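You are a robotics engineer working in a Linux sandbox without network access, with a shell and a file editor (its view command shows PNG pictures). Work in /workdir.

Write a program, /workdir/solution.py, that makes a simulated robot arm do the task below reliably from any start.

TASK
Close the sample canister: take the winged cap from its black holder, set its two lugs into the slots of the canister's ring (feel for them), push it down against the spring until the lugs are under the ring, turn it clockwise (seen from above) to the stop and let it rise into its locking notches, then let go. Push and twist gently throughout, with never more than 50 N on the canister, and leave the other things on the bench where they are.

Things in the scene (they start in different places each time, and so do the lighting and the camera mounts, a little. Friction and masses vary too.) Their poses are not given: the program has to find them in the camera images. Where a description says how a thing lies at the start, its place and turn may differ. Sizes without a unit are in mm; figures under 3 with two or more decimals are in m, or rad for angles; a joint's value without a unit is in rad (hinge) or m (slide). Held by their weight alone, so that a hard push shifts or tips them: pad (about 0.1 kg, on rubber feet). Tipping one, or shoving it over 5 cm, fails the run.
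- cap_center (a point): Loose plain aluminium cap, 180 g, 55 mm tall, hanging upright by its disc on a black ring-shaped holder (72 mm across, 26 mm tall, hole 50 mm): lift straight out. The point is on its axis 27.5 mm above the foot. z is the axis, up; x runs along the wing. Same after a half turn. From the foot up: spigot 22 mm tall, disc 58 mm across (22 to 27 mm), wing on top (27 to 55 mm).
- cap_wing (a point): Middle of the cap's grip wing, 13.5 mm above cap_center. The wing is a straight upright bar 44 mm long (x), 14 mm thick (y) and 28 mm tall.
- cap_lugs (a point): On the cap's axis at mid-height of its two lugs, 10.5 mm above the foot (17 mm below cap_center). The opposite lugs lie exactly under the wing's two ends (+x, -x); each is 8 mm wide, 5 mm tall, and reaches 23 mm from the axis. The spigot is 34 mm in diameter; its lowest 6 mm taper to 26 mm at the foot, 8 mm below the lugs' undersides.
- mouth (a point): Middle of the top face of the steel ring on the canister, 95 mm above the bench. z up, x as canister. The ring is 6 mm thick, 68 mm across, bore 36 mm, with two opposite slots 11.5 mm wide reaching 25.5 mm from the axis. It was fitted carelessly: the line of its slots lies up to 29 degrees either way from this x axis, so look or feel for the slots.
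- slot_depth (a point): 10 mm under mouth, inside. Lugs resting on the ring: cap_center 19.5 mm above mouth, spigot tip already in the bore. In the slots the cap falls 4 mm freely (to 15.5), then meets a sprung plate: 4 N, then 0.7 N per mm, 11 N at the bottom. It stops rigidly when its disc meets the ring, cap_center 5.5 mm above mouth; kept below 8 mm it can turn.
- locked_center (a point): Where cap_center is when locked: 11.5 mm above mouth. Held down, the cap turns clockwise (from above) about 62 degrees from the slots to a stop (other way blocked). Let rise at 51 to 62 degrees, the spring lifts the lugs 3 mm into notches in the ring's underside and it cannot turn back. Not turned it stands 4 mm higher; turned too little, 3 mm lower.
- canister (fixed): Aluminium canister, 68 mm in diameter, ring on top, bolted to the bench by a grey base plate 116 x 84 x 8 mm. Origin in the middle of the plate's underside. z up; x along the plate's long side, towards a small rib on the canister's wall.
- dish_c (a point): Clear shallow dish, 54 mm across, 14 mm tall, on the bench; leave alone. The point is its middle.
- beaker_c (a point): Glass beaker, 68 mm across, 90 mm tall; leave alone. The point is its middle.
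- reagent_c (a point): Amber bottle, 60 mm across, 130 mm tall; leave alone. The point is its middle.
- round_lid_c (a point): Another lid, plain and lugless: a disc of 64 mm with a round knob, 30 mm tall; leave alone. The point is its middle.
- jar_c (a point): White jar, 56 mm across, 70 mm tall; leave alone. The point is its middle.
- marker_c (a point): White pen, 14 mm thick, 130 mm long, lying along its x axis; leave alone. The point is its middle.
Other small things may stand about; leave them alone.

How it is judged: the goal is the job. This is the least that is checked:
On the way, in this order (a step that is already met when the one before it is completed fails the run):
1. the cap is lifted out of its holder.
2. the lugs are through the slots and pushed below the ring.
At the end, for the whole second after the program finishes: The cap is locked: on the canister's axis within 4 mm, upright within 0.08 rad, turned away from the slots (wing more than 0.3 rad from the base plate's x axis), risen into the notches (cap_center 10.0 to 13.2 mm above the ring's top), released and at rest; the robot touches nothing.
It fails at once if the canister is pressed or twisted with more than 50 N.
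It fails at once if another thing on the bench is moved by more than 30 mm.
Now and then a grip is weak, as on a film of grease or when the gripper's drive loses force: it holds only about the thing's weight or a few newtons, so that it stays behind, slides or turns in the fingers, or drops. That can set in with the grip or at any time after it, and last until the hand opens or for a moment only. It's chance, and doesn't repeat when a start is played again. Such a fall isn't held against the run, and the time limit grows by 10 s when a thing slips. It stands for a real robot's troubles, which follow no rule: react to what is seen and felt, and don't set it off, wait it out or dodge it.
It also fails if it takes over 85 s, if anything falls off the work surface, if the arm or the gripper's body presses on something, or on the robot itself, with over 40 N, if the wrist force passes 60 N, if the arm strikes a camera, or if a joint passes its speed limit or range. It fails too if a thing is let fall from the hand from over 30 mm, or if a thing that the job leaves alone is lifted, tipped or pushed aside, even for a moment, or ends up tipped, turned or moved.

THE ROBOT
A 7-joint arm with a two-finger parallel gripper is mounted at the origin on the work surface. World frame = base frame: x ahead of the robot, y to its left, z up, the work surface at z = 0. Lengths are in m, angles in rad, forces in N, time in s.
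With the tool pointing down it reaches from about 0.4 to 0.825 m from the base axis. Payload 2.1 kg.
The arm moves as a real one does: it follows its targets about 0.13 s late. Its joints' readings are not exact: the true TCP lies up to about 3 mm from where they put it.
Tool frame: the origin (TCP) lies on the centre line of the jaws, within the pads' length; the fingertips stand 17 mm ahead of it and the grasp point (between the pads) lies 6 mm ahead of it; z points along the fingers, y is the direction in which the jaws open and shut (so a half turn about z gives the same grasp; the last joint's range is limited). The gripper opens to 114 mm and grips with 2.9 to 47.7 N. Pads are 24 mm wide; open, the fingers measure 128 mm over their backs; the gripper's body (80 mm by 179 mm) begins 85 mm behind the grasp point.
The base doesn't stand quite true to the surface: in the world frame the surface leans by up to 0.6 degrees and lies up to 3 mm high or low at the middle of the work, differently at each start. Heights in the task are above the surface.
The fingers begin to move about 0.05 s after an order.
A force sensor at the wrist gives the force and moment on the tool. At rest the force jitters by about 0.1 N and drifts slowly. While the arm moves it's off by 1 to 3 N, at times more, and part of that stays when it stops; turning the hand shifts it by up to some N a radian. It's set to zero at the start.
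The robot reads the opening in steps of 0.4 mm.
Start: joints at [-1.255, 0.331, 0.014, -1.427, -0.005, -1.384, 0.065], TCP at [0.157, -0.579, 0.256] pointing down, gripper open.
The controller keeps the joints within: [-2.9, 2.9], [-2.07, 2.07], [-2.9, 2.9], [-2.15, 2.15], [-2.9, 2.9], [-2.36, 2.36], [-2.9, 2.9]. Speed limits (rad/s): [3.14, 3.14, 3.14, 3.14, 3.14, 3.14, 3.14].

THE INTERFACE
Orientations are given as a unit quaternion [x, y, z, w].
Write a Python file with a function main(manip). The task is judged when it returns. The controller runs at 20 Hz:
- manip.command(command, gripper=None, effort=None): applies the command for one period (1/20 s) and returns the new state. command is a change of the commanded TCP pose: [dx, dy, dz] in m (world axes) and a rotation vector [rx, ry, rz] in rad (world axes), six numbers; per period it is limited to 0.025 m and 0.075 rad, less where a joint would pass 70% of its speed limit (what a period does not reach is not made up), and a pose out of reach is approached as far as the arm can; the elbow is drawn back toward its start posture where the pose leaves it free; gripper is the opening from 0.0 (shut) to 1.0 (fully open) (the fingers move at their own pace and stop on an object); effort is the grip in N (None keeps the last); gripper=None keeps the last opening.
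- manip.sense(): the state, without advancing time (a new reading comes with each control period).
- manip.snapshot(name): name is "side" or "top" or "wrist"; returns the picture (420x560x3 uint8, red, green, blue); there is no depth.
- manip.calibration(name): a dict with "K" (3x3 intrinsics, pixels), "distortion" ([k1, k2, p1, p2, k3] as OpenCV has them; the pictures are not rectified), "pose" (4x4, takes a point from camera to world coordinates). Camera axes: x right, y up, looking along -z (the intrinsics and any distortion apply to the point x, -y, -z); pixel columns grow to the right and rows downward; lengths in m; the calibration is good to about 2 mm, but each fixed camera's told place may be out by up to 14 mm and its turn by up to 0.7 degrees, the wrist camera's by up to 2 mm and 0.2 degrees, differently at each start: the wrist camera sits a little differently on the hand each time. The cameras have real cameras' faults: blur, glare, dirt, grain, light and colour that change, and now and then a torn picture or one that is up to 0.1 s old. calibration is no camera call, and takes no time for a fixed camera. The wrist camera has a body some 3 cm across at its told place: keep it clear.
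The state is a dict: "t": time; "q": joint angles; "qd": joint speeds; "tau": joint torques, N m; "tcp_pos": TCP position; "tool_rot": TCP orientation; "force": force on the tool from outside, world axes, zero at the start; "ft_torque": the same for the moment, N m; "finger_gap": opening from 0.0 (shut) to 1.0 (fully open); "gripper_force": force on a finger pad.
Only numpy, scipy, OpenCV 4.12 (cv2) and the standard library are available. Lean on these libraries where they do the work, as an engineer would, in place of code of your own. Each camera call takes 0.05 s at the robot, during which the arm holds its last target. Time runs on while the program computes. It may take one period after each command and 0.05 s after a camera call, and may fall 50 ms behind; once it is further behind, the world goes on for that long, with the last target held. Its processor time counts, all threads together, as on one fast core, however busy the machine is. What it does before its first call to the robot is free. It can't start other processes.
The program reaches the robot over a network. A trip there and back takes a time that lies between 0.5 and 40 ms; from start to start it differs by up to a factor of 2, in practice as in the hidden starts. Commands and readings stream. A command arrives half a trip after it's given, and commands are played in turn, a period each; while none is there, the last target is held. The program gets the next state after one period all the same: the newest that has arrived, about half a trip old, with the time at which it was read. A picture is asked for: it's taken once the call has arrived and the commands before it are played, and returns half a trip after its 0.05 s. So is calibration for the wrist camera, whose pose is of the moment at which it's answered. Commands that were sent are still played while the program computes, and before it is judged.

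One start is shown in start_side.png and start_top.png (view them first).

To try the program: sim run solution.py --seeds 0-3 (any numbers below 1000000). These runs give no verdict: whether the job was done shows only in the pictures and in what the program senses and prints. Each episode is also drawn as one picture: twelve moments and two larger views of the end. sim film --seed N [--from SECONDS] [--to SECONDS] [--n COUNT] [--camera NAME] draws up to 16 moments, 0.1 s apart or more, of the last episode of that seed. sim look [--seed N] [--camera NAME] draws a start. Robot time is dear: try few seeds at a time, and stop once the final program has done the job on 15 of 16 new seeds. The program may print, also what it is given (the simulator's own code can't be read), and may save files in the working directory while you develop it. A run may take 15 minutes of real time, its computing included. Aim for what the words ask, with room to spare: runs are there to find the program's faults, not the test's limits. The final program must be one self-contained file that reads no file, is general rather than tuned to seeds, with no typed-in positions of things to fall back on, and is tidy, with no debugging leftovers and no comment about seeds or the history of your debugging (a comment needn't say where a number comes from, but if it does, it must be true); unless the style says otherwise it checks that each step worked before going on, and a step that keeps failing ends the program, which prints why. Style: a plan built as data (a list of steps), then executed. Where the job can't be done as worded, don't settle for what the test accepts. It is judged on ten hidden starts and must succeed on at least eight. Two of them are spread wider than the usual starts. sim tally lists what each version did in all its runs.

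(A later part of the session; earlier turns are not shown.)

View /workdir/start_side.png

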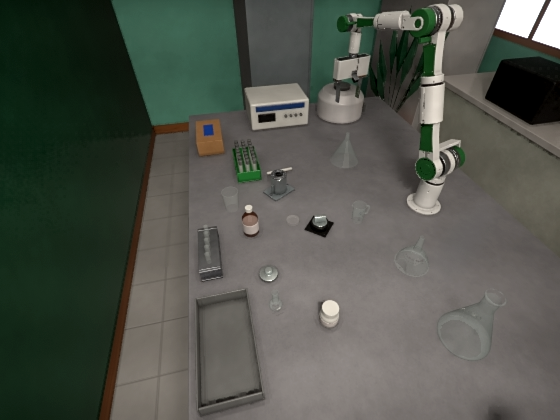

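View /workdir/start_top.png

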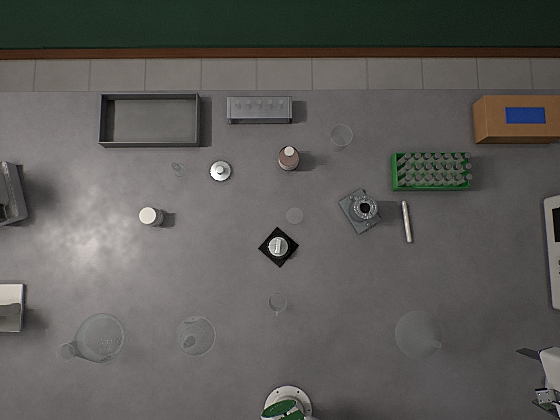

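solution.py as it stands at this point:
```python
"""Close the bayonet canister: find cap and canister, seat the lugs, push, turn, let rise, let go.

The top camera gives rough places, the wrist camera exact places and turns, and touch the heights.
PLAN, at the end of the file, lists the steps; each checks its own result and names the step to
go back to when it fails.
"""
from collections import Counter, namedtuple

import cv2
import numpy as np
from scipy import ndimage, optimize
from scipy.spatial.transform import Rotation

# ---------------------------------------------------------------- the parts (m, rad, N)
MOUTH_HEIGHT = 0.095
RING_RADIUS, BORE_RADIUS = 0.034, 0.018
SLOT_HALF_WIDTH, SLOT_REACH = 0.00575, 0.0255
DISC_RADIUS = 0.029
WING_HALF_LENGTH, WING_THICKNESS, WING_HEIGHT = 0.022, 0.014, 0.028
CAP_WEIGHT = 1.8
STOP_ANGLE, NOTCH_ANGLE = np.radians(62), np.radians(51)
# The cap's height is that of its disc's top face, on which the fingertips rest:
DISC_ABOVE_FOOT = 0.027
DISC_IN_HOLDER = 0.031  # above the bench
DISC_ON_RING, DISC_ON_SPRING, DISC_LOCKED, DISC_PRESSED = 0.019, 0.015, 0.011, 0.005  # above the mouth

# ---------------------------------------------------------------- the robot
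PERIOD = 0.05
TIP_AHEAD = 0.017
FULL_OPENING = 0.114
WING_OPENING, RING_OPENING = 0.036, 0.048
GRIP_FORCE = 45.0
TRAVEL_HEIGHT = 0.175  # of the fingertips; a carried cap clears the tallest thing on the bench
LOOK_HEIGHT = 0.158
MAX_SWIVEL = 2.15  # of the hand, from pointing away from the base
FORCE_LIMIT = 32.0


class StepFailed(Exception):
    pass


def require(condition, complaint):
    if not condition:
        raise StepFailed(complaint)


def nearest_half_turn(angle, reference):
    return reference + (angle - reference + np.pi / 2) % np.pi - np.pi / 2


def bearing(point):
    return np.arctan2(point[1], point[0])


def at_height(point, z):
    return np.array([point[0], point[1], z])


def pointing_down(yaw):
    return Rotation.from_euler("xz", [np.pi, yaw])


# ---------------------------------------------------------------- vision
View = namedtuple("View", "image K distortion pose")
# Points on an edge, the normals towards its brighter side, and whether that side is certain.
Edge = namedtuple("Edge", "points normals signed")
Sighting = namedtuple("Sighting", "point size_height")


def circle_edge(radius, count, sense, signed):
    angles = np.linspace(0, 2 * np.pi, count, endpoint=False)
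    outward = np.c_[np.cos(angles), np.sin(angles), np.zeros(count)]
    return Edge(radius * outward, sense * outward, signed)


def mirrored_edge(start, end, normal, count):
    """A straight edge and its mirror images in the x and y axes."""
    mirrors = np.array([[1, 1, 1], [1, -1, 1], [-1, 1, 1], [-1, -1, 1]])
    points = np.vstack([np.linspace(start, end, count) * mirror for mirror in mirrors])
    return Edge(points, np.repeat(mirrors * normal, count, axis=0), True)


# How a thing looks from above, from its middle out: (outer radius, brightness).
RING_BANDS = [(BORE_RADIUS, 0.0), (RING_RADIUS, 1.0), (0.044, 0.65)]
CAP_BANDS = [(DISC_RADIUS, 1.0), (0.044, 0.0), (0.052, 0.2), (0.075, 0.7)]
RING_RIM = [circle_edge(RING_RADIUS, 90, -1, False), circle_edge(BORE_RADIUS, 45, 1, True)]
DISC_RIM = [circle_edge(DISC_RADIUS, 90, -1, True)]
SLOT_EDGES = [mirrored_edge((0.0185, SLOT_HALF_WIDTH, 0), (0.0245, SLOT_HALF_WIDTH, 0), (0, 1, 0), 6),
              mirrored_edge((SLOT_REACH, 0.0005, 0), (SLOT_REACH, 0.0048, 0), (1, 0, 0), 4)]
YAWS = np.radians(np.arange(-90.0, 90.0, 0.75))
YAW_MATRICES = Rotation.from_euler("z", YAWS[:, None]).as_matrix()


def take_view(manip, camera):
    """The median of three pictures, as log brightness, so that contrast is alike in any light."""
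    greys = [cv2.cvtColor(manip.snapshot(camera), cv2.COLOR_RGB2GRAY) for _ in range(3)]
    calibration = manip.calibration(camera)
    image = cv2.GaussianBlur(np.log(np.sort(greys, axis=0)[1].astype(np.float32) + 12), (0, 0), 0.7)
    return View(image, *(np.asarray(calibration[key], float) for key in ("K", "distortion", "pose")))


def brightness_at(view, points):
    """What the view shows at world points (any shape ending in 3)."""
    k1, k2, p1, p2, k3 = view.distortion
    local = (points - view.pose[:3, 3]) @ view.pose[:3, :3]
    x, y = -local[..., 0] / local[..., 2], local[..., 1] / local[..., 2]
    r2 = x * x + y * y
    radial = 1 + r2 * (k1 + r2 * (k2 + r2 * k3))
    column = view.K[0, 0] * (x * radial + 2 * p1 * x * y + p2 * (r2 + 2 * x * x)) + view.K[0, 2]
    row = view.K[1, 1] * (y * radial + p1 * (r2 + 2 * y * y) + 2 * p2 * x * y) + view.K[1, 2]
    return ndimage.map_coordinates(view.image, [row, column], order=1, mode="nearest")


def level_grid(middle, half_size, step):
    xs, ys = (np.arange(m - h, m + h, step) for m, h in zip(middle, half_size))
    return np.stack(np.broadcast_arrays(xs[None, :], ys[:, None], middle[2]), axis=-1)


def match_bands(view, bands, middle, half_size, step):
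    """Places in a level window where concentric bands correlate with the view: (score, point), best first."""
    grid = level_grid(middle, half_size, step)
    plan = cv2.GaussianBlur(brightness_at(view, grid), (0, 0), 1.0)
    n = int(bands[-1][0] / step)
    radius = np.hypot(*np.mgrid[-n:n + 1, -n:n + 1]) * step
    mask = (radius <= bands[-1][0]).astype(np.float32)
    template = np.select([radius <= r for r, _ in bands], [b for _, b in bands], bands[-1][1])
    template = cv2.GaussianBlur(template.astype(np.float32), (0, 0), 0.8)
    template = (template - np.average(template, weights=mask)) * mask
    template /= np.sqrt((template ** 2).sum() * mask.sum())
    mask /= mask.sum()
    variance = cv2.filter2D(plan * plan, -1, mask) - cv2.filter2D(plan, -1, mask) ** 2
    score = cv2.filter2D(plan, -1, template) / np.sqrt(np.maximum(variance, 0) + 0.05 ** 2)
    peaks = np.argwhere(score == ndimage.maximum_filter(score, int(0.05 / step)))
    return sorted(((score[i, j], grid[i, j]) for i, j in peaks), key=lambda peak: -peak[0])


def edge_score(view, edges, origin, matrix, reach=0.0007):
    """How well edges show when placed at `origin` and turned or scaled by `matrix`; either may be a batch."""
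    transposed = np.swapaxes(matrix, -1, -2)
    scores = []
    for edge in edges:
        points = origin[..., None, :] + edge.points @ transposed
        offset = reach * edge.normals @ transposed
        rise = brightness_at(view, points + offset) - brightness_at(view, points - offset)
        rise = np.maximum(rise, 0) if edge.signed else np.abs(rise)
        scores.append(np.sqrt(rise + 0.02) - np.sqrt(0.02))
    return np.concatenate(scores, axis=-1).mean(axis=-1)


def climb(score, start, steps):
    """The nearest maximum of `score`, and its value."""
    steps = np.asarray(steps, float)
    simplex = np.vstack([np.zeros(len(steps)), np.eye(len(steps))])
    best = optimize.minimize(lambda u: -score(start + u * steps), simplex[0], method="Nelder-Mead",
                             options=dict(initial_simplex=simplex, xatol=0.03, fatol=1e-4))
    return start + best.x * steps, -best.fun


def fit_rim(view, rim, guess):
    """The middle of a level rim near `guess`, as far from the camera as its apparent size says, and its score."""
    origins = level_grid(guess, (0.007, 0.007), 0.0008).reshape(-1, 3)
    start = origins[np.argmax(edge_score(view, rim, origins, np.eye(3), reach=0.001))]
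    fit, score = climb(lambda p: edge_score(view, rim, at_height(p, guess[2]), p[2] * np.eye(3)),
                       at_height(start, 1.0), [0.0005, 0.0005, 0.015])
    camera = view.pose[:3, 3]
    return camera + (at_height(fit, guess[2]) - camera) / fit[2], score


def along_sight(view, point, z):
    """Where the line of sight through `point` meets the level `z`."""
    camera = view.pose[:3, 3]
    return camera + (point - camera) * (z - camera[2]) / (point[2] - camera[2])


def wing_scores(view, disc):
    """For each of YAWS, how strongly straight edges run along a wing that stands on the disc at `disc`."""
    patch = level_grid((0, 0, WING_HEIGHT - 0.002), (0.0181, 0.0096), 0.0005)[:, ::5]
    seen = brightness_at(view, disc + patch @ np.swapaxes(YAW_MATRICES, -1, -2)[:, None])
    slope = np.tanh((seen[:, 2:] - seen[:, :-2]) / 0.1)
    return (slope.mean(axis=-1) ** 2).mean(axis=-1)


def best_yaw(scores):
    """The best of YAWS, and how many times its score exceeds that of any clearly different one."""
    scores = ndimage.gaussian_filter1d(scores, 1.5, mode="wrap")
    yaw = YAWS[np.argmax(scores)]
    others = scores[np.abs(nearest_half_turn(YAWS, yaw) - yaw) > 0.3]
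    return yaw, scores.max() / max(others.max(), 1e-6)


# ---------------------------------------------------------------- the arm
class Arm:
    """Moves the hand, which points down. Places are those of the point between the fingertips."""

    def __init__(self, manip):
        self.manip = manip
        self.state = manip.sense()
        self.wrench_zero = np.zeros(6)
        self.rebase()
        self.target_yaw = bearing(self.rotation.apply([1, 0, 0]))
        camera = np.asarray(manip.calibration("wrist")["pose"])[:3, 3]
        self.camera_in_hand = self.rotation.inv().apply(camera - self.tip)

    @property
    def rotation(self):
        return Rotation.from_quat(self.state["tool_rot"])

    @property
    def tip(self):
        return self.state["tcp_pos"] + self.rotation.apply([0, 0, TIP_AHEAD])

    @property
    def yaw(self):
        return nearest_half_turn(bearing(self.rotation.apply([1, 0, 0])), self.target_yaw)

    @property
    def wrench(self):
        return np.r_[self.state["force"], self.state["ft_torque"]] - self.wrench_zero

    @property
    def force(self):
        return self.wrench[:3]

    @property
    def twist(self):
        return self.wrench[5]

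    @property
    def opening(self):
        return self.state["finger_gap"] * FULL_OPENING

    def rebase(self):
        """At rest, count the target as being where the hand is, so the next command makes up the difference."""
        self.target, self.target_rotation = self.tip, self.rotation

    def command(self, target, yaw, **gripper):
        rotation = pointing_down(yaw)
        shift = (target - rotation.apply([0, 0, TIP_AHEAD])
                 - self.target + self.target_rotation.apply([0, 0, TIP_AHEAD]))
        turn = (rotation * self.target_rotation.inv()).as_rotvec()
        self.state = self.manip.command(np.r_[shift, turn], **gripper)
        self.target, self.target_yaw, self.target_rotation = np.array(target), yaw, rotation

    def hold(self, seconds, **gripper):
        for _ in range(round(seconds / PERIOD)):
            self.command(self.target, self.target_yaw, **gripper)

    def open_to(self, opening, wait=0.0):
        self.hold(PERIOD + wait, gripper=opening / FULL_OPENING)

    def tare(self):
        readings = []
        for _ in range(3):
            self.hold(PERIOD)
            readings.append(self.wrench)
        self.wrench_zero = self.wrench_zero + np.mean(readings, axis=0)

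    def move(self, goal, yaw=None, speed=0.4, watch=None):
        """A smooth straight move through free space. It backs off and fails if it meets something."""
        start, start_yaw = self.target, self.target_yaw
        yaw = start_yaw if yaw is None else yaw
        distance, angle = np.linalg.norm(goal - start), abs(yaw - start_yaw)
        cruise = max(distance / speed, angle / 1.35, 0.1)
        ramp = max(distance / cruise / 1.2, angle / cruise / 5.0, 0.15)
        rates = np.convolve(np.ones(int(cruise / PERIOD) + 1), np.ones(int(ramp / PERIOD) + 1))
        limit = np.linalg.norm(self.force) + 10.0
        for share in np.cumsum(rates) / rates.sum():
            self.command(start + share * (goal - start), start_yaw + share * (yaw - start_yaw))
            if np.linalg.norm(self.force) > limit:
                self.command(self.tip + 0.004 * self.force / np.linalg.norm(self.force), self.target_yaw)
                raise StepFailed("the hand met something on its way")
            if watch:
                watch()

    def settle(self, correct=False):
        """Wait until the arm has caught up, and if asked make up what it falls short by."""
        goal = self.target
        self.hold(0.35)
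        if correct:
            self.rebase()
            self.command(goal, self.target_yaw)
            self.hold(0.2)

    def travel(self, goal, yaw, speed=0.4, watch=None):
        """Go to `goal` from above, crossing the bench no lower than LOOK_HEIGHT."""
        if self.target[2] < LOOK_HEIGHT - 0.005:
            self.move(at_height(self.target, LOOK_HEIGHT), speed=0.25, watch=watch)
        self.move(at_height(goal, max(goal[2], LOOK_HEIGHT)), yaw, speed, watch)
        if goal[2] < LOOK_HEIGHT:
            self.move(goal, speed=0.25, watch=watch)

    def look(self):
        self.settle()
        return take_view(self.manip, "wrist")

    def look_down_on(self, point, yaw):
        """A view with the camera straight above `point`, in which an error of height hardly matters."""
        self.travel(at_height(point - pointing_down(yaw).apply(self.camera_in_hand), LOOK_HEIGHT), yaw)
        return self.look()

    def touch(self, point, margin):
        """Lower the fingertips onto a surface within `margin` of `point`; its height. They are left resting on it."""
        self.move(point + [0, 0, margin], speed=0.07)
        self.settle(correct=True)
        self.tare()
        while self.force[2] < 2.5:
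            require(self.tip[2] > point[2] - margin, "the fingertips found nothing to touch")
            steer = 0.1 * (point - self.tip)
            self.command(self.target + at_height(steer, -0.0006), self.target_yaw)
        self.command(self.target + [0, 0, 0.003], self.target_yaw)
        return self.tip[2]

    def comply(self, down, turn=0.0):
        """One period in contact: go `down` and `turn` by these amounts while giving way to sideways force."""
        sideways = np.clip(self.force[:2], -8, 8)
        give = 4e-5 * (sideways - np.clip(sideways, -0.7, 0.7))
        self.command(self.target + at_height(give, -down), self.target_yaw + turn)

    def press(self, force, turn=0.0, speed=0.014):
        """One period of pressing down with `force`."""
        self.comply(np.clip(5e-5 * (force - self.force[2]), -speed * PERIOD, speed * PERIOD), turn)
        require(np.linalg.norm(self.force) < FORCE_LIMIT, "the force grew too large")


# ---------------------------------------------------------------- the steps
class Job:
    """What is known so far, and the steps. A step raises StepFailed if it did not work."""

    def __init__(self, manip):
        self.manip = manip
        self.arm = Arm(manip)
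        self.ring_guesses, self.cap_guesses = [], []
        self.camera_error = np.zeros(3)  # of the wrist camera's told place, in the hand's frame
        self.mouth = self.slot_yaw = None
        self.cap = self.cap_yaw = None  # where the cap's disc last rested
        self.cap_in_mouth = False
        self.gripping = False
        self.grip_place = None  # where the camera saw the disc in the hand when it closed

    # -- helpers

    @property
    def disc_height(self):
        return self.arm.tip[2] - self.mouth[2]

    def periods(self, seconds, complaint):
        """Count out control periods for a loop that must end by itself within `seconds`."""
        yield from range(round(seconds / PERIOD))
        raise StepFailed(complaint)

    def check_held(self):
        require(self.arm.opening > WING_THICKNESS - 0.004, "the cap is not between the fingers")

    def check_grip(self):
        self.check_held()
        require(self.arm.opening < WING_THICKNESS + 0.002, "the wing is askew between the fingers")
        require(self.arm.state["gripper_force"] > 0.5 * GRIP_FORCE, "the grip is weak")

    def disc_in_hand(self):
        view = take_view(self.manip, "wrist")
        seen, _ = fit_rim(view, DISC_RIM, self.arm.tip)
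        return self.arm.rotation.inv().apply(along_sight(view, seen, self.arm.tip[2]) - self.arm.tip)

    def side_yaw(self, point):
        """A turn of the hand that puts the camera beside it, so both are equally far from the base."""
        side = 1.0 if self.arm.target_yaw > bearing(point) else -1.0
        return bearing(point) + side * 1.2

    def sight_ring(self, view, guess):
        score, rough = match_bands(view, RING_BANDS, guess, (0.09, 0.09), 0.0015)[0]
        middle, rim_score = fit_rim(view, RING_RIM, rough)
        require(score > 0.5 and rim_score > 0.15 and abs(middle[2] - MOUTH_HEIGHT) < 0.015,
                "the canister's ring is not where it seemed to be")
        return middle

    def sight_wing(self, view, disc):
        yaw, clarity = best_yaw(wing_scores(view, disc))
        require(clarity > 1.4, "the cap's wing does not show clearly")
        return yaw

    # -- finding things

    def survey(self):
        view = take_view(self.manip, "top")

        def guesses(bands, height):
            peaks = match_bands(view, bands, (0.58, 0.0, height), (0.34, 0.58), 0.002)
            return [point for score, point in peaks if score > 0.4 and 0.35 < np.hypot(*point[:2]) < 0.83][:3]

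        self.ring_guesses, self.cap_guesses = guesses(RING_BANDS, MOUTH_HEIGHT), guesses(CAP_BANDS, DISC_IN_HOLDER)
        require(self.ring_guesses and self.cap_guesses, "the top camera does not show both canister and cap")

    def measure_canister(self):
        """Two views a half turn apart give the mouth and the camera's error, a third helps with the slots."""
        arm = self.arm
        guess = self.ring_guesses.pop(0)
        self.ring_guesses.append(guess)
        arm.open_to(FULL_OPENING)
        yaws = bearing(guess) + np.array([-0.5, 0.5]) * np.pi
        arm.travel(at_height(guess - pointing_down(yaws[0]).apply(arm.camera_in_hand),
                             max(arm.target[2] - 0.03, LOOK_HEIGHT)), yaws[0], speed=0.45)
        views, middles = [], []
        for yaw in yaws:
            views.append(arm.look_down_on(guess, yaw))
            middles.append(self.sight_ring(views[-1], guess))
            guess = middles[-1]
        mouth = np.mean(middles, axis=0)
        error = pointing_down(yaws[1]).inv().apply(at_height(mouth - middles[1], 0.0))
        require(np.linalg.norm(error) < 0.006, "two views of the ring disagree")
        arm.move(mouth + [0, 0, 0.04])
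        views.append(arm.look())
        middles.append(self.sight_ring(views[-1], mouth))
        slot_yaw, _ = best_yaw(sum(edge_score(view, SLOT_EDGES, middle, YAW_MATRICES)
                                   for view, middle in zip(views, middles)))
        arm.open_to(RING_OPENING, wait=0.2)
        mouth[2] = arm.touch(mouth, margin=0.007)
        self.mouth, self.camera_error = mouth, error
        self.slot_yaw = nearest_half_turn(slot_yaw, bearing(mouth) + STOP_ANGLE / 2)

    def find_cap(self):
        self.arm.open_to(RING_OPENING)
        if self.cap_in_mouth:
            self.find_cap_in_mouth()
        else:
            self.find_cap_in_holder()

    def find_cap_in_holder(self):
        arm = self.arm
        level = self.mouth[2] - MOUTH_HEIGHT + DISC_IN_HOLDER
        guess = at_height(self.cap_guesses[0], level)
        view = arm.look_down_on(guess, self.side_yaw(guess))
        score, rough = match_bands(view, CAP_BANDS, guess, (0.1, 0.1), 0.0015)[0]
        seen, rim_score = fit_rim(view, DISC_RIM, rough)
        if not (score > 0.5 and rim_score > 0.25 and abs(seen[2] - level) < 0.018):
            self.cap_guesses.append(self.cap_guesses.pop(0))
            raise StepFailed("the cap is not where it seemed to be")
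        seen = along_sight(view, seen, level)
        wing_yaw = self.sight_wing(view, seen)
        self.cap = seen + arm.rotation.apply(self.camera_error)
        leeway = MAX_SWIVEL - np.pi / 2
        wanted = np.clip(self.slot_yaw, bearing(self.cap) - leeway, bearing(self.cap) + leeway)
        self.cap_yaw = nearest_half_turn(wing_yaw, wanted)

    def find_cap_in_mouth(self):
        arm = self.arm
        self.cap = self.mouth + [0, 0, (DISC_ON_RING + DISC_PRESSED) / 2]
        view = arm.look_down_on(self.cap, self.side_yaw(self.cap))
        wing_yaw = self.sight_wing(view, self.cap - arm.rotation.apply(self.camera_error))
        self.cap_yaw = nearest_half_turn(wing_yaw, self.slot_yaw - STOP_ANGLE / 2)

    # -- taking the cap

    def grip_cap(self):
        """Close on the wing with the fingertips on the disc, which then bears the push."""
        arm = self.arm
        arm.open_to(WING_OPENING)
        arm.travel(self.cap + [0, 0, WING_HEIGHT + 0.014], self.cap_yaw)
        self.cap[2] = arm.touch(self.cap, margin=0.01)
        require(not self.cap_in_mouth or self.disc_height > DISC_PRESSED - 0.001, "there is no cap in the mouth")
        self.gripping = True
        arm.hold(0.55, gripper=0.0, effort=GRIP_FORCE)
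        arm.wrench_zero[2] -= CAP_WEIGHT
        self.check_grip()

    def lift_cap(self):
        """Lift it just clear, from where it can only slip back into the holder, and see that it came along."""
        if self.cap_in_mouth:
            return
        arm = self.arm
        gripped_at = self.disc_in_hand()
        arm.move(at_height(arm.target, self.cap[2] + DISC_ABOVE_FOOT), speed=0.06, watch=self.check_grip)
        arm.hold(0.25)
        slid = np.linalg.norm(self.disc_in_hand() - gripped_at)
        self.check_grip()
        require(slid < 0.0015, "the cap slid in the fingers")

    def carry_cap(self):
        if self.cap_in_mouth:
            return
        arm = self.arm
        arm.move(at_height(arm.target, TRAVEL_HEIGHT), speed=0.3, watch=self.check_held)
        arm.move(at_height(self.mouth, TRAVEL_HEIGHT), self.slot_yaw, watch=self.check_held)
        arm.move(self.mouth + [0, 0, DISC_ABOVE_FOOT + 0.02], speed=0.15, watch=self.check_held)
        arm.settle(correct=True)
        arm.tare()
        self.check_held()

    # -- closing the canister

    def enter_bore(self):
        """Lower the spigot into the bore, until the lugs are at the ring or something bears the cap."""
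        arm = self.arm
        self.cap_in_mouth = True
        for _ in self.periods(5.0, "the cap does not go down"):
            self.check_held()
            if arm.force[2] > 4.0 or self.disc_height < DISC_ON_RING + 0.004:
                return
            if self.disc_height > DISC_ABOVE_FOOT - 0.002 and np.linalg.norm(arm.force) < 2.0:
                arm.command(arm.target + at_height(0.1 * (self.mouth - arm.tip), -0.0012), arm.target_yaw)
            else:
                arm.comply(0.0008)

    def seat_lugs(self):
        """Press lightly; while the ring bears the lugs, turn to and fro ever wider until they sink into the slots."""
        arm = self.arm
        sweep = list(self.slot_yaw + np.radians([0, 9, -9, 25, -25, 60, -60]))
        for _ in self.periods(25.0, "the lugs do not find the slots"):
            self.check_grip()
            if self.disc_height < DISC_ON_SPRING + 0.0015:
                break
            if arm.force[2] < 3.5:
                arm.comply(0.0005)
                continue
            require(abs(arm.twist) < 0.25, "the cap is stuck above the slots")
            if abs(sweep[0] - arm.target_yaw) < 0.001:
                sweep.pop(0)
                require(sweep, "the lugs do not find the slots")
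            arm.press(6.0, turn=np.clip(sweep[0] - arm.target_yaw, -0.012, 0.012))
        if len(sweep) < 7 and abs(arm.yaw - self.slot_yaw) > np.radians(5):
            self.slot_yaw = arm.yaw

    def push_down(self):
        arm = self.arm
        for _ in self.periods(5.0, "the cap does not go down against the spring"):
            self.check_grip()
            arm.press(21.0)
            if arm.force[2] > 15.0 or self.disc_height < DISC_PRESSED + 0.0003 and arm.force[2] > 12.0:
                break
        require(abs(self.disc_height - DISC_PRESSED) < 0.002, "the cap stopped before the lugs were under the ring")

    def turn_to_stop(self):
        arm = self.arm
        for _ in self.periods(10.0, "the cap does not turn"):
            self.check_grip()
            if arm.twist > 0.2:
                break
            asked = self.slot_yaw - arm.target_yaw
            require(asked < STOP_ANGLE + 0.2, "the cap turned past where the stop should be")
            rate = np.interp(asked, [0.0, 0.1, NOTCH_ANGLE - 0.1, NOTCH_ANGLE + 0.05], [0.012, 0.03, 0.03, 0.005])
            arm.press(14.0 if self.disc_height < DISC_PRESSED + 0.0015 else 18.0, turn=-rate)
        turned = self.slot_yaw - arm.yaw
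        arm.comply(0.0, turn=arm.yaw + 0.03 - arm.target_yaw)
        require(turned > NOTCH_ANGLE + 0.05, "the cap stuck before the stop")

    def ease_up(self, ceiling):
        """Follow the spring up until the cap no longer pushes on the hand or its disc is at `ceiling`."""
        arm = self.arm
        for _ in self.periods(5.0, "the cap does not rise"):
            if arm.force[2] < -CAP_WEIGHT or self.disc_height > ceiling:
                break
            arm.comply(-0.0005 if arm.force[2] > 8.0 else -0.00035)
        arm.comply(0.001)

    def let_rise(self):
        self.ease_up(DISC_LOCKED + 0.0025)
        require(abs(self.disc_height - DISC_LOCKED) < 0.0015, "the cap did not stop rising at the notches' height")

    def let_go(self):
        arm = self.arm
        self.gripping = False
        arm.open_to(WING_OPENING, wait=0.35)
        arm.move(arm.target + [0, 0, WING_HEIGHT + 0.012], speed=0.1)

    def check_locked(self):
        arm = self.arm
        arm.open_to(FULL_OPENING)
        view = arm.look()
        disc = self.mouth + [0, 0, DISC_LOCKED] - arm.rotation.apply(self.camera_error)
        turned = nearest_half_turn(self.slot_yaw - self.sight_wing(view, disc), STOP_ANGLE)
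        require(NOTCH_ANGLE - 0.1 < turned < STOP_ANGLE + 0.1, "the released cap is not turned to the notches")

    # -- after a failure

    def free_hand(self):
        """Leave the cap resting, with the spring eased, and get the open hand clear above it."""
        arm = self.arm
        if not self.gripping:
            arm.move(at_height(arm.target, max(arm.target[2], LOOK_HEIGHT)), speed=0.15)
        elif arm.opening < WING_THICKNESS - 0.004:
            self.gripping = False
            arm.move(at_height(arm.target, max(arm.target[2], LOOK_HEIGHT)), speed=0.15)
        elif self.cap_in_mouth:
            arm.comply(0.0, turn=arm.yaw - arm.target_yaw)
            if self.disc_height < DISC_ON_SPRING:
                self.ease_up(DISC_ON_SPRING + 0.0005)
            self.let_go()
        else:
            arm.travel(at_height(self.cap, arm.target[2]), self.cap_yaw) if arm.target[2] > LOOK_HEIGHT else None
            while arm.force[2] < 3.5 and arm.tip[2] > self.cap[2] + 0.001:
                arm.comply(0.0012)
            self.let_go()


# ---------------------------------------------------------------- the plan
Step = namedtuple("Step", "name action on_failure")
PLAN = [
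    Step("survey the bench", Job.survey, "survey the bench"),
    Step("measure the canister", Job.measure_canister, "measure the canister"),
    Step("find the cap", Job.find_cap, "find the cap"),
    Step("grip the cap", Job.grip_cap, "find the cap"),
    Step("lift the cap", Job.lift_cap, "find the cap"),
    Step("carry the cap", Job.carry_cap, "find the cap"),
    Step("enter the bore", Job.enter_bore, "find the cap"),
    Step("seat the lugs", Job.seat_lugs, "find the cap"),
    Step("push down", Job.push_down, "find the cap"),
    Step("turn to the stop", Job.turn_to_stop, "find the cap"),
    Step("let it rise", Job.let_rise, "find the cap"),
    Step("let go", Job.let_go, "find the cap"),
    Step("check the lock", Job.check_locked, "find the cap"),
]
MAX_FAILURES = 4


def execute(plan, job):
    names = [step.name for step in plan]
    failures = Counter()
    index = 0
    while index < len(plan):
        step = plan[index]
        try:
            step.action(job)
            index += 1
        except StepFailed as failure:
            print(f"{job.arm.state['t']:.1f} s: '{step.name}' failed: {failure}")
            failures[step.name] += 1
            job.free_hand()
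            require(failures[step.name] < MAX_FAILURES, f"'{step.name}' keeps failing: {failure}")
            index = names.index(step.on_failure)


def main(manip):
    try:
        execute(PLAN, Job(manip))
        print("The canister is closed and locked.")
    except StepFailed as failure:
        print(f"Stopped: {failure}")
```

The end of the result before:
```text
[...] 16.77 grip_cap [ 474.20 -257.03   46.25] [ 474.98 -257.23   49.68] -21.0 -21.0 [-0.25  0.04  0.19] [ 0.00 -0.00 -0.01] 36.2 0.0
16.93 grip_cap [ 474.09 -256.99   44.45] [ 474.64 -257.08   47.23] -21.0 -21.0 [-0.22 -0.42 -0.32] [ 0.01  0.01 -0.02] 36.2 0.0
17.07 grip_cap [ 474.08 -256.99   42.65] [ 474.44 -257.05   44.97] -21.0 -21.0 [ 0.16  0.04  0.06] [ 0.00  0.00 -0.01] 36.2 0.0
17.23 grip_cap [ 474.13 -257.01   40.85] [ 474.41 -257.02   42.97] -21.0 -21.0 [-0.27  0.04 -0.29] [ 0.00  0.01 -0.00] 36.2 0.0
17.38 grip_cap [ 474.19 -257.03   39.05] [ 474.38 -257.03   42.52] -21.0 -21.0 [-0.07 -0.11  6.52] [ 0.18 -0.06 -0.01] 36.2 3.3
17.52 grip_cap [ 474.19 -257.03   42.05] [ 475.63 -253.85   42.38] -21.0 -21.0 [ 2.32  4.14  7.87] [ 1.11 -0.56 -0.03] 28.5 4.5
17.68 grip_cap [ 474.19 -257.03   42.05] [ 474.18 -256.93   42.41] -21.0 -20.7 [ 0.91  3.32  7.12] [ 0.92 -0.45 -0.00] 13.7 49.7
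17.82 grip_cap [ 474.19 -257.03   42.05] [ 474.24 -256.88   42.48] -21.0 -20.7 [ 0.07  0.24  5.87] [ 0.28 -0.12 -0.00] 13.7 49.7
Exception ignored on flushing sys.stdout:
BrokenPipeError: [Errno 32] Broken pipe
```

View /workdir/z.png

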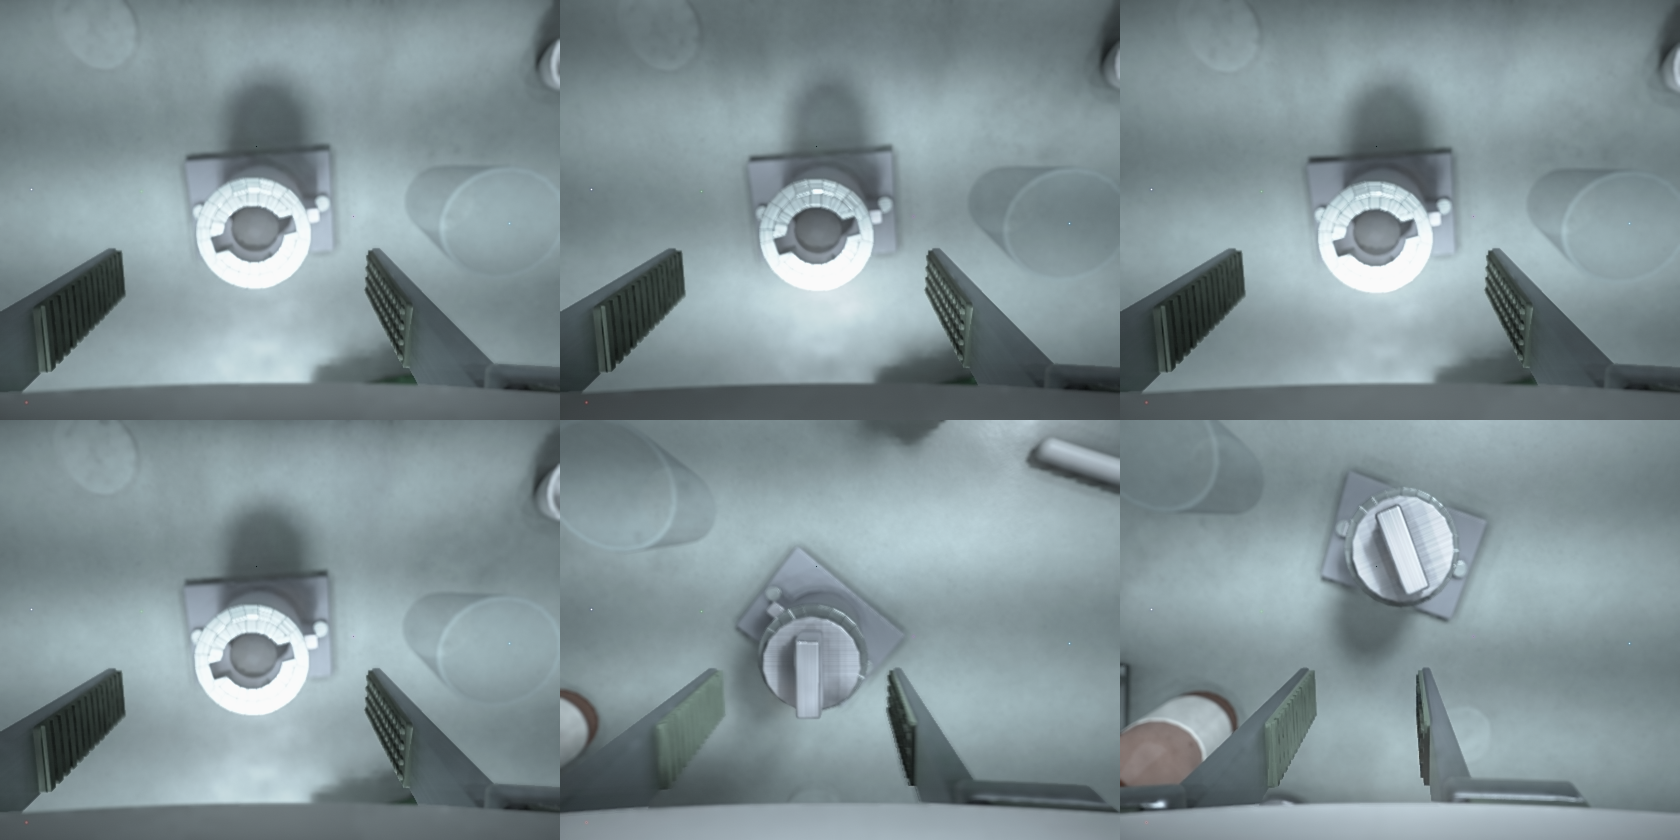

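```bash
cd /workdir; cat > ed.py <<'E'
import sys
def edit(pairs,f="solution.py"):
    s=open(f).read()
    for a,b in pairs:
        if isinstance(a,tuple):
            i=s.index(a[0]); j=s.index(a[1],i); s=s[:i]+b+s[j:]
        else:
            assert s.count(a)==1,(s.count(a),a); s=s.replace(a,b)
    open(f,"w").write(s)
E
cat > p1.py <<'E'
from ed import edit
edit([
('''        self.hold(0.35)
        if correct:''','''        self.hold(0.25)
        for _ in range(6):
            before = self.tip
            self.hold(0.1)
            if np.linalg.norm(self.tip - before) < 0.0002:
                break
        if correct:'''),
("self.target + [0, 0, 0.003], self","self.target + [0, 0, 0.004], self"),
('''        middles.append(self.sight_ring(views[-1], mouth))
''','''        middles.append(fit_rim(views[-1], RING_RIM, mouth - arm.rotation.apply(error))[0])
'''),
(('    def seat_lugs','    def push_down'),'''    def seat_lugs(self):
        """Press lightly; while the ring bears the lugs, turn to and fro ever wider until they sink into the slots."""
        arm = self.arm
        if self.disc_height < (DISC_LOCKED + DISC_ON_SPRING) / 2:
            return  # already under the ring
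        sweep = list(self.slot_yaw + np.radians([0, 9, -9, 25, -25, 60, -60]))
        for _ in self.periods(25.0, "the lugs do not find the slots"):
            self.check_grip()
            if self.disc_height < DISC_ON_SPRING + 0.0015:
                break
            if arm.force[2] < 4.5:
                arm.comply(0.0005)
                continue
            require(abs(arm.twist) < 0.15, "the cap is stuck above the slots")
            if abs(sweep[0] - arm.target_yaw) < 0.001:
                sweep.pop(0)
                require(sweep, "the lugs do not find the slots")
            arm.press(7.0, turn=np.clip(sweep[0] - arm.target_yaw, -0.01, 0.01))
        self.slot_yaw = np.clip(self.slot_yaw, arm.yaw - SLOT_PLAY, arm.yaw + SLOT_PLAY)

'''),
("STOP_ANGLE, NOTCH_ANGLE = np.radians(62), np.radians(51)","SLOT_PLAY, NOTCH_ANGLE, STOP_ANGLE = np.radians([3, 51, 62])"),
(('    def turn_to_stop','    def let_go'),'''    def turn_to_stop(self):
        """Turn clockwise with the disc just off the ring, slowly near the end, until the stop is felt."""
        arm = self.arm
        bottom = self.disc_height
        for _ in self.periods(10.0, "the cap does not turn"):
            self.check_grip()
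            asked = self.slot_yaw - arm.target_yaw
            if arm.twist > (0.2 if asked > NOTCH_ANGLE else 0.3):
                break
            require(asked < STOP_ANGLE + 0.2, "the cap turned past where the stop should be")
            rate = np.interp(asked, [0.0, 0.1, NOTCH_ANGLE - 0.1, NOTCH_ANGLE + 0.05], [0.012, 0.03, 0.03, 0.005])
            arm.press(np.interp(self.disc_height - bottom, [0.0, 0.0024], [9.5, 15.5]), turn=-rate)
        turned = self.slot_yaw - arm.yaw
        arm.comply(0.0, turn=arm.yaw + 0.025 - arm.target_yaw)
        require(turned > NOTCH_ANGLE + 0.05, "the cap stuck before the stop")

    def ease_up(self):
        """Follow the spring up until it no longer pushes the cap against the hand."""
        arm = self.arm
        ceiling = arm.tip[2] + DISC_ON_SPRING - DISC_PRESSED + 0.001
        for _ in self.periods(5.0, "the cap does not rise"):
            if arm.force[2] < CAP_WEIGHT or arm.tip[2] > ceiling:
                break
            arm.comply(-0.0005 if arm.force[2] > 8.0 else -0.00035)
        arm.comply(0.001)

    def let_rise(self):
        self.ease_up()
        require(abs(self.disc_height - DISC_LOCKED) < 0.0016, "the cap did not stop rising at the notches' height")

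'''),
('''            if self.disc_height < DISC_ON_SPRING:
                self.ease_up(DISC_ON_SPRING + 0.0005)
''','''            self.ease_up()
'''),
('''            arm.travel(at_height(self.cap, arm.target[2]), self.cap_yaw) if arm.target[2] > LOOK_HEIGHT else None
''',''),
])
E
python3 p1.py; cat solution.py dev.py > run_dev.py; time sim run run_dev.py --seeds 16-23
```

```text
seed 16: ran (36.0 s, 0.13 s of it while the program computed)
  peaks (forces smoothed over 0.04 s; joint_speed as a share of its limit): {'wrist_N': 13.37, 'joint_speed': 0.45}
  printed:
        0.0 survey           F<0 Mz<0.00 g99 b0.80 b0.82
       11.8 measure_canister F<4 Mz<0.05 g1 rel [-0.2  0.5  0. ] turn -74.3 mouth [ 653.9 -146.1   96.9] cam [1.1 0.5 0. ] b0.87 r0.29/z95 b0.79 r0.36/z100 r0.39/z99 y1.5/3.4
       14.3 find_cap         F<4 Mz<0.01 g0 b0.77 r0.57/z38 y-32.2/6.7
       20.6 grip_cap         F<5 Mz<0.05 g46 cap [574.5 252.8  31.9]
       21.5 lift_cap         F<1 Mz<0.01 g46 r0.47/z37 [-0.6 -0.7] r0.43/z61 [0.3 0. ]
       25.3 carry_cap        F<5 Mz<0.01 g46 rel [-0.2  0.1 46.2] turn -0.0
       26.4 enter_bore       F<1 Mz<0.01 g46 rel [-0.1  0.  22.9] turn -0.0
       27.0 seat_lugs        F<1 Mz<0.01 g46 rel [-0.9  0.  16.2] turn 0.0
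       28.1 push_down        F<13 Mz<0.02 g46 rel [-0.9 -0.   4.9] turn 0.0
       32.0 turn_to_stop     F<15 Mz<0.28 g47 rel [-0.5 -0.9  5.4] turn 64.0
       33.2 let_rise         F<11 Mz<0.05 g46 rel [-0.6 -0.8 11.1] turn 62.7
       34.1 let_go           F<6 Mz<0.02 g0 rel [-3.  -0.1 46.7] turn 62.5
       34.5 check_locked     F<2 Mz<0.02 g0 rel [-3.4  0.1 53.5] turn 62.5 y-61.5/4.2
    The canister is closed and locked.
      log data/r_83589566.pkl
seed 17: ran (36.24 s, 0.14 s of it while the program computed)
  peaks (forces smoothed over 0.04 s; joint_speed as a share of its limit): {'wrist_N': 12.55, 'joint_speed': 0.46}
  printed:
        0.0 survey           F<0 Mz<0.00 g99 b0.77 b0.83
       12.5 measure_canister F<6 Mz<0.06 g1 rel [-0.6 -0.3  0. ] turn -89.1 mouth [600.7 188.3  96.2] cam [-1.7  0.2  0. ] b0.71 r0.22/z99 b0.80 r0.33/z99 r0.23/z98 y19.5/2.3
       15.2 find_cap         F<6 Mz<0.03 g0 b0.81 r0.63/z38 y-42.0/7.1
       21.2 grip_cap         F<8 Mz<0.10 g49 cap [ 611.5 -179.9   29.9]
       22.2 lift_cap         F<7 Mz<0.02 g48 r0.53/z33 [ 1.7 -0.3] r0.47/z58 [ 2.4 -0.3]
       25.8 carry_cap        F<4 Mz<0.02 g48 rel [ 0.5  0.2 47.4] turn 0.0
       27.0 enter_bore       F<1 Mz<0.02 g48 rel [-0.4 -0.1 22.7] turn 0.0
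       27.5 seat_lugs        F<1 Mz<0.02 g48 rel [-0.4 -0.2 16.4] turn 0.0
       28.5 push_down        F<13 Mz<0.02 g48 rel [-0.3 -0.1  5.1] turn 0.0
       32.2 turn_to_stop     F<14 Mz<0.27 g48 rel [-1.1  0.2  5.2] turn 62.9
       33.4 let_rise         F<10 Mz<0.11 g48 rel [-1.1  0.  11.1] turn 61.7
       34.3 let_go           F<5 Mz<0.05 g0 rel [-0.5  0.3 48.4] turn 61.4
       34.7 check_locked     F<3 Mz<0.02 g0 rel [-1.   0.2 54.8] turn 61.4 y-42.8/8.5
    The canister is closed and locked.
      log data/r_87487020.pkl
seed 18: ran (34.35 s, 0.18 s of it while the program computed)
  peaks (forces smoothed over 0.04 s; joint_speed as a share of its limit): {'wrist_N': 13.14, 'joint_speed': 0.46}
  printed:
        0.0 survey           F<0 Mz<0.00 g99 b0.86 b0.80
       11.7 measure_canister F<4 Mz<0.06 g0 rel [-0.7 -0.1  0. ] turn -88.1 mouth [607.  -91.8  96. ] cam [ 0.1 -0.  -0. ] b0.89 r0.40/z98 b0.87 r0.37/z98 r0.27/z98 y-6.0/2.5
       14.3 find_cap         F<4 Mz<0.02 g0 b0.78 r0.51/z38 y40.5/7.4
       19.0 grip_cap         F<3 Mz<0.02 g47 cap [487.3 300.1  31.9]
       19.9 lift_cap         F<2 Mz<0.02 g47 r0.44/z36 [-0.1 -0.1] r0.41/z60 [0.2 0.1]
       23.7 carry_cap        F<5 Mz<0.03 g47 rel [-0.   0.1 47.2] turn -0.0
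       24.9 enter_bore       F<1 Mz<0.01 g47 rel [-0.1  0.  22.5] turn -0.0
       25.4 seat_lugs        F<1 Mz<0.02 g47 rel [-0.6 -0.  16.1] turn -0.0
       26.5 push_down        F<13 Mz<0.02 g47 rel [-0.6 -0.   4.8] turn -0.0
       30.4 turn_to_stop     F<15 Mz<0.25 g47 rel [-0.4  0.4  5.3] turn 63.5
       31.5 let_rise         F<10 Mz<0.05 g46 rel [-0.5  0.3 10.8] turn 62.0
       32.4 let_go           F<6 Mz<0.03 g0 rel [-2.6  0.8 46.5] turn 62.0
       32.8 check_locked     F<2 Mz<0.03 g0 rel [-2.8  0.8 53.4] turn 62.0 y-67.5/15.5
    The canister is closed and locked.
      log data/r_86852593.pkl
seed 19: ran (34.73 s, 0.17 s of it while the program computed)
  peaks (forces smoothed over 0.04 s; joint_speed as a share of its limit): {'wrist_N': 16.53, 'joint_speed': 0.47}
  printed:
        0.0 survey           F<0 Mz<0.00 g99 b0.81 b0.87
       11.8 measure_canister F<6 Mz<0.02 g0 rel [-0.6 -0.   0. ] turn -102.9 mouth [ 510.4 -116.8   92.8] cam [-0.6  1.   0. ] b0.83 r0.42/z94 b0.79 r0.37/z94 r0.48/z93 y-24.0/3.3
       14.1 find_cap         F<6 Mz<0.02 g0 b0.82 r0.62/z37 y2.2/4.6
       19.6 grip_cap         F<5 Mz<0.02 g45 cap [423.4 155.1  30.2]
       20.6 lift_cap         F<1 Mz<0.01 g45 r0.52/z36 [ 2.5 -1.3] r0.46/z59 [ 2.8 -0.7]
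       24.0 carry_cap        F<3 Mz<0.01 g45 rel [-0.1  0.1 47.2] turn -0.0
       25.2 enter_bore       F<1 Mz<0.01 g45 rel [-0.4  0.  22.8] turn -0.0
       25.7 seat_lugs        F<4 Mz<0.01 g45 rel [-1.7  0.5 16.1] turn -0.0
       27.0 push_down        F<15 Mz<0.01 g45 rel [-1.8  0.6  5.3] turn -0.1
       30.8 turn_to_stop     F<19 Mz<0.29 g45 rel [-0.7  1.7  5.7] turn 62.9
       31.9 let_rise         F<11 Mz<0.11 g45 rel [-0.9  1.6 11. ] turn 61.1
       32.8 let_go           F<7 Mz<0.03 g0 rel [-4.3  2.8 44.1] turn 61.3
       33.2 check_locked     F<3 Mz<0.01 g0 rel [-5.1  2.7 51.8] turn 61.3 y-84.8/30.9
    The canister is closed and locked.
      log data/r_87564204.pkl
seed 20: ran (34.11 s, 0.14 s of it while the program computed)
  peaks (forces smoothed over 0.04 s; joint_speed as a share of its limit): {'wrist_N': 13.07, 'joint_speed': 0.46}
  printed:
        0.0 survey           F<0 Mz<0.00 g99 b0.85 b0.86
       11.7 measure_canister F<5 Mz<0.06 g0 rel [-0.6  0.2  0. ] turn -93.4 mouth [ 562.6 -179.9   95.9] cam [-0.   0.5  0. ] b0.89 r0.41/z97 b0.83 r0.40/z98 r0.50/z97 y-22.5/3.2
       14.0 find_cap         F<5 Mz<0.01 g0 b0.79 r0.64/z37 y-3.0/6.8
       19.3 grip_cap         F<6 Mz<0.04 g45 cap [472.  127.5  29.8]
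       20.3 lift_cap         F<1 Mz<0.01 g45 r0.55/z35 [ 0.4 -0.1] r0.47/z59 [0.8 0.2]
       23.5 carry_cap        F<5 Mz<0.02 g45 rel [ 0.1 -0.1 48.5] turn 0.0
       24.7 enter_bore       F<1 Mz<0.01 g45 rel [-0.1  0.  22.6] turn 0.0
       25.2 seat_lugs        F<1 Mz<0.01 g45 rel [-0.1 -0.1 16.4] turn 0.0
       26.3 push_down        F<13 Mz<0.01 g45 rel [ 0.  -0.1  4.8] turn 0.0
       30.1 turn_to_stop     F<15 Mz<0.28 g46 rel [-0.4 -0.2  5.5] turn 63.1
       31.2 let_rise         F<10 Mz<0.09 g45 rel [-0.5 -0.2 11. ] turn 62.0
       32.2 let_go           F<5 Mz<0.05 g0 rel [ 0.3  0.7 48.4] turn 61.6
       32.6 check_locked     F<3 Mz<0.01 g0 rel [ 0.1  1.1 54.3] turn 61.6 y-84.8/4.2
    The canister is closed and locked.
      log data/r_47703191.pkl
seed 21: ran (35.49 s, 0.17 s of it while the program computed)
  peaks (forces smoothed over 0.04 s; joint_speed as a share of its limit): {'wrist_N': 13.21, 'joint_speed': 0.47}
  printed:
        0.0 survey           F<0 Mz<0.00 g99 b0.81 b0.79
       12.2 measure_canister F<5 Mz<0.02 g0 rel [-0.4 -0.3  0. ] turn 19.6 mouth [477.2 233.4  95.8] cam [-1.3  0.   0. ] b0.87 r0.42/z96 b0.88 r0.46/z96 r0.26/z98 y-44.2/3.0
       14.9 find_cap         F<5 Mz<0.02 g0 b0.79 r0.61/z38 y18.8/11.3
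       19.9 grip_cap         F<6 Mz<0.03 g48 cap [ 553.1 -158.4   33. ]
       20.8 lift_cap         F<1 Mz<0.01 g48 r0.49/z36 [ 1.3 -1. ] r0.47/z61 [1.9 0.2]
       25.1 carry_cap        F<3 Mz<0.03 g48 rel [ 0.5 -0.3 47.3] turn 0.1
       26.2 enter_bore       F<1 Mz<0.02 g48 rel [-0.4 -0.3 22.7] turn 0.1
       26.7 seat_lugs        F<1 Mz<0.01 g48 rel [-0.3 -0.2 16.4] turn 0.1
       27.7 push_down        F<13 Mz<0.01 g48 rel [-0.4 -0.3  5. ] turn 0.1
       31.6 turn_to_stop     F<16 Mz<0.30 g48 rel [-0.5 -1.6  5.2] turn 63.6
       32.6 let_rise         F<12 Mz<0.15 g48 rel [-0.4 -1.6 10.8] turn 62.5
       33.6 let_go           F<3 Mz<0.06 g0 rel [-2.  -0.6 46.4] turn 62.1
       34.0 check_locked     F<2 Mz<0.01 g0 rel [-2.3 -0.7 52.9] turn 62.1 y72.8/4.4
    The canister is closed and locked.
      log data/r_54108157.pkl
seed 22: ran (33.22 s, 0.14 s of it while the program computed)
  peaks (forces smoothed over 0.04 s; joint_speed as a share of its limit): {'wrist_N': 12.92, 'joint_speed': 0.47}
  printed:
        0.0 survey           F<0 Mz<0.00 g99 b0.78 b0.72
       11.8 measure_canister F<5 Mz<0.04 g0 rel [-0.4  0.5  0. ] turn -80.5 mouth [608.  -74.4  92.6] cam [-0.1  0.   0. ] b0.85 r0.35/z92 b0.89 r0.41/z93 r0.31/z93 y1.5/2.6
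       13.7 find_cap         F<5 Mz<0.03 g0 b0.84 r0.64/z35 y8.2/8.4
       18.5 grip_cap         F<4 Mz<0.04 g45 cap [489.9  61.1  29.2]
       19.5 lift_cap         F<1 Mz<0.02 g45 r0.50/z33 [1.5 0.1] r0.50/z56 [1.5 0.5]
       22.6 carry_cap        F<3 Mz<0.03 g45 rel [-0.   0.  48.2] turn 0.0
       23.8 enter_bore       F<1 Mz<0.01 g45 rel [-0.   0.  22.5] turn 0.0
       24.4 seat_lugs        F<1 Mz<0.01 g45 rel [-0.7 -0.3 16. ] turn 0.0
       25.4 push_down        F<13 Mz<0.01 g45 rel [-0.7 -0.4  5. ] turn 0.0
       29.3 turn_to_stop     F<15 Mz<0.28 g45 rel [-0.5 -0.4  5.5] turn 63.6
       30.4 let_rise         F<11 Mz<0.10 g45 rel [-0.6 -0.3 11. ] turn 62.3
       31.3 let_go           F<6 Mz<0.02 g0 rel [-2.7 -0.5 45.5] turn 62.1
       31.7 check_locked     F<3 Mz<0.01 g0 rel [-3.3  0.  53.1] turn 62.1 y-60.8/4.2
    The canister is closed and locked.
      log data/r_53766522.pkl
seed 23: ran (35.18 s, 0.16 s of it while the program computed)
  peaks (forces smoothed over 0.04 s; joint_speed as a share of its limit): {'wrist_N': 12.99, 'joint_speed': 0.46}
  printed:
        0.0 survey           F<0 Mz<0.00 g99 b0.85 b0.81
       12.3 measure_canister F<5 Mz<0.07 g0 rel [-0.6 -0.1  0. ] turn -132.2 mouth [545.6 139.4  95.9] cam [-0.  -0.1 -0. ] b0.88 r0.30/z99 b0.83 r0.29/z98 r0.25/z99 y-29.2/2.9
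       14.7 find_cap         F<4 Mz<0.04 g0 b0.80 r0.61/z43 y-26.3/37.3
       20.2 grip_cap         F<8 Mz<0.07 g49 cap [ 648.5 -111.7   33.8]
       21.2 lift_cap         F<8 Mz<0.02 g49 r0.50/z39 [-1.2  0.2] r0.45/z63 [-0.6  0.3]
       24.6 carry_cap        F<3 Mz<0.02 g49 rel [ 0.3  0.  47.3] turn 0.0
       25.8 enter_bore       F<1 Mz<0.01 g49 rel [-0.1 -0.  22.9] turn 0.0
       26.3 seat_lugs        F<1 Mz<0.02 g49 rel [-0.3 -0.1 16.2] turn 0.0
       27.4 push_down        F<13 Mz<0.02 g49 rel [-0.3 -0.2  4.9] turn -0.0
       31.1 turn_to_stop     F<16 Mz<0.26 g49 rel [-0.2 -0.9  5.2] turn 62.9
       32.3 let_rise         F<10 Mz<0.08 g48 rel [-0.3 -1.  11.1] turn 61.4
       33.2 let_go           F<7 Mz<0.07 g0 rel [-0.2 -1.  48.2] turn 61.4
       33.6 check_locked     F<3 Mz<0.05 g0 rel [-0.5 -1.1 54. ] turn 61.4 y88.5/6.1
    The canister is closed and locked.
      log data/r_54180477.pkl
seed 16 drawn, picture: /workdir/pics/film_17_16.png
seed 17 drawn, picture: /workdir/pics/film_17_17.png
seed 18 drawn, picture: /workdir/pics/film_17_18.png
seed 19 drawn, picture: /workdir/pics/film_17_19.png
seed 20 drawn, picture: /workdir/pics/film_17_20.png
seed 21 drawn, picture: /workdir/pics/film_17_21.png
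seed 22 drawn, picture: /workdir/pics/film_17_22.png
seed 23 drawn, picture: /workdir/pics/film_17_23.png
8 run

real	2m25.001s
user	0m0.035s
sys	0m0.013s
```

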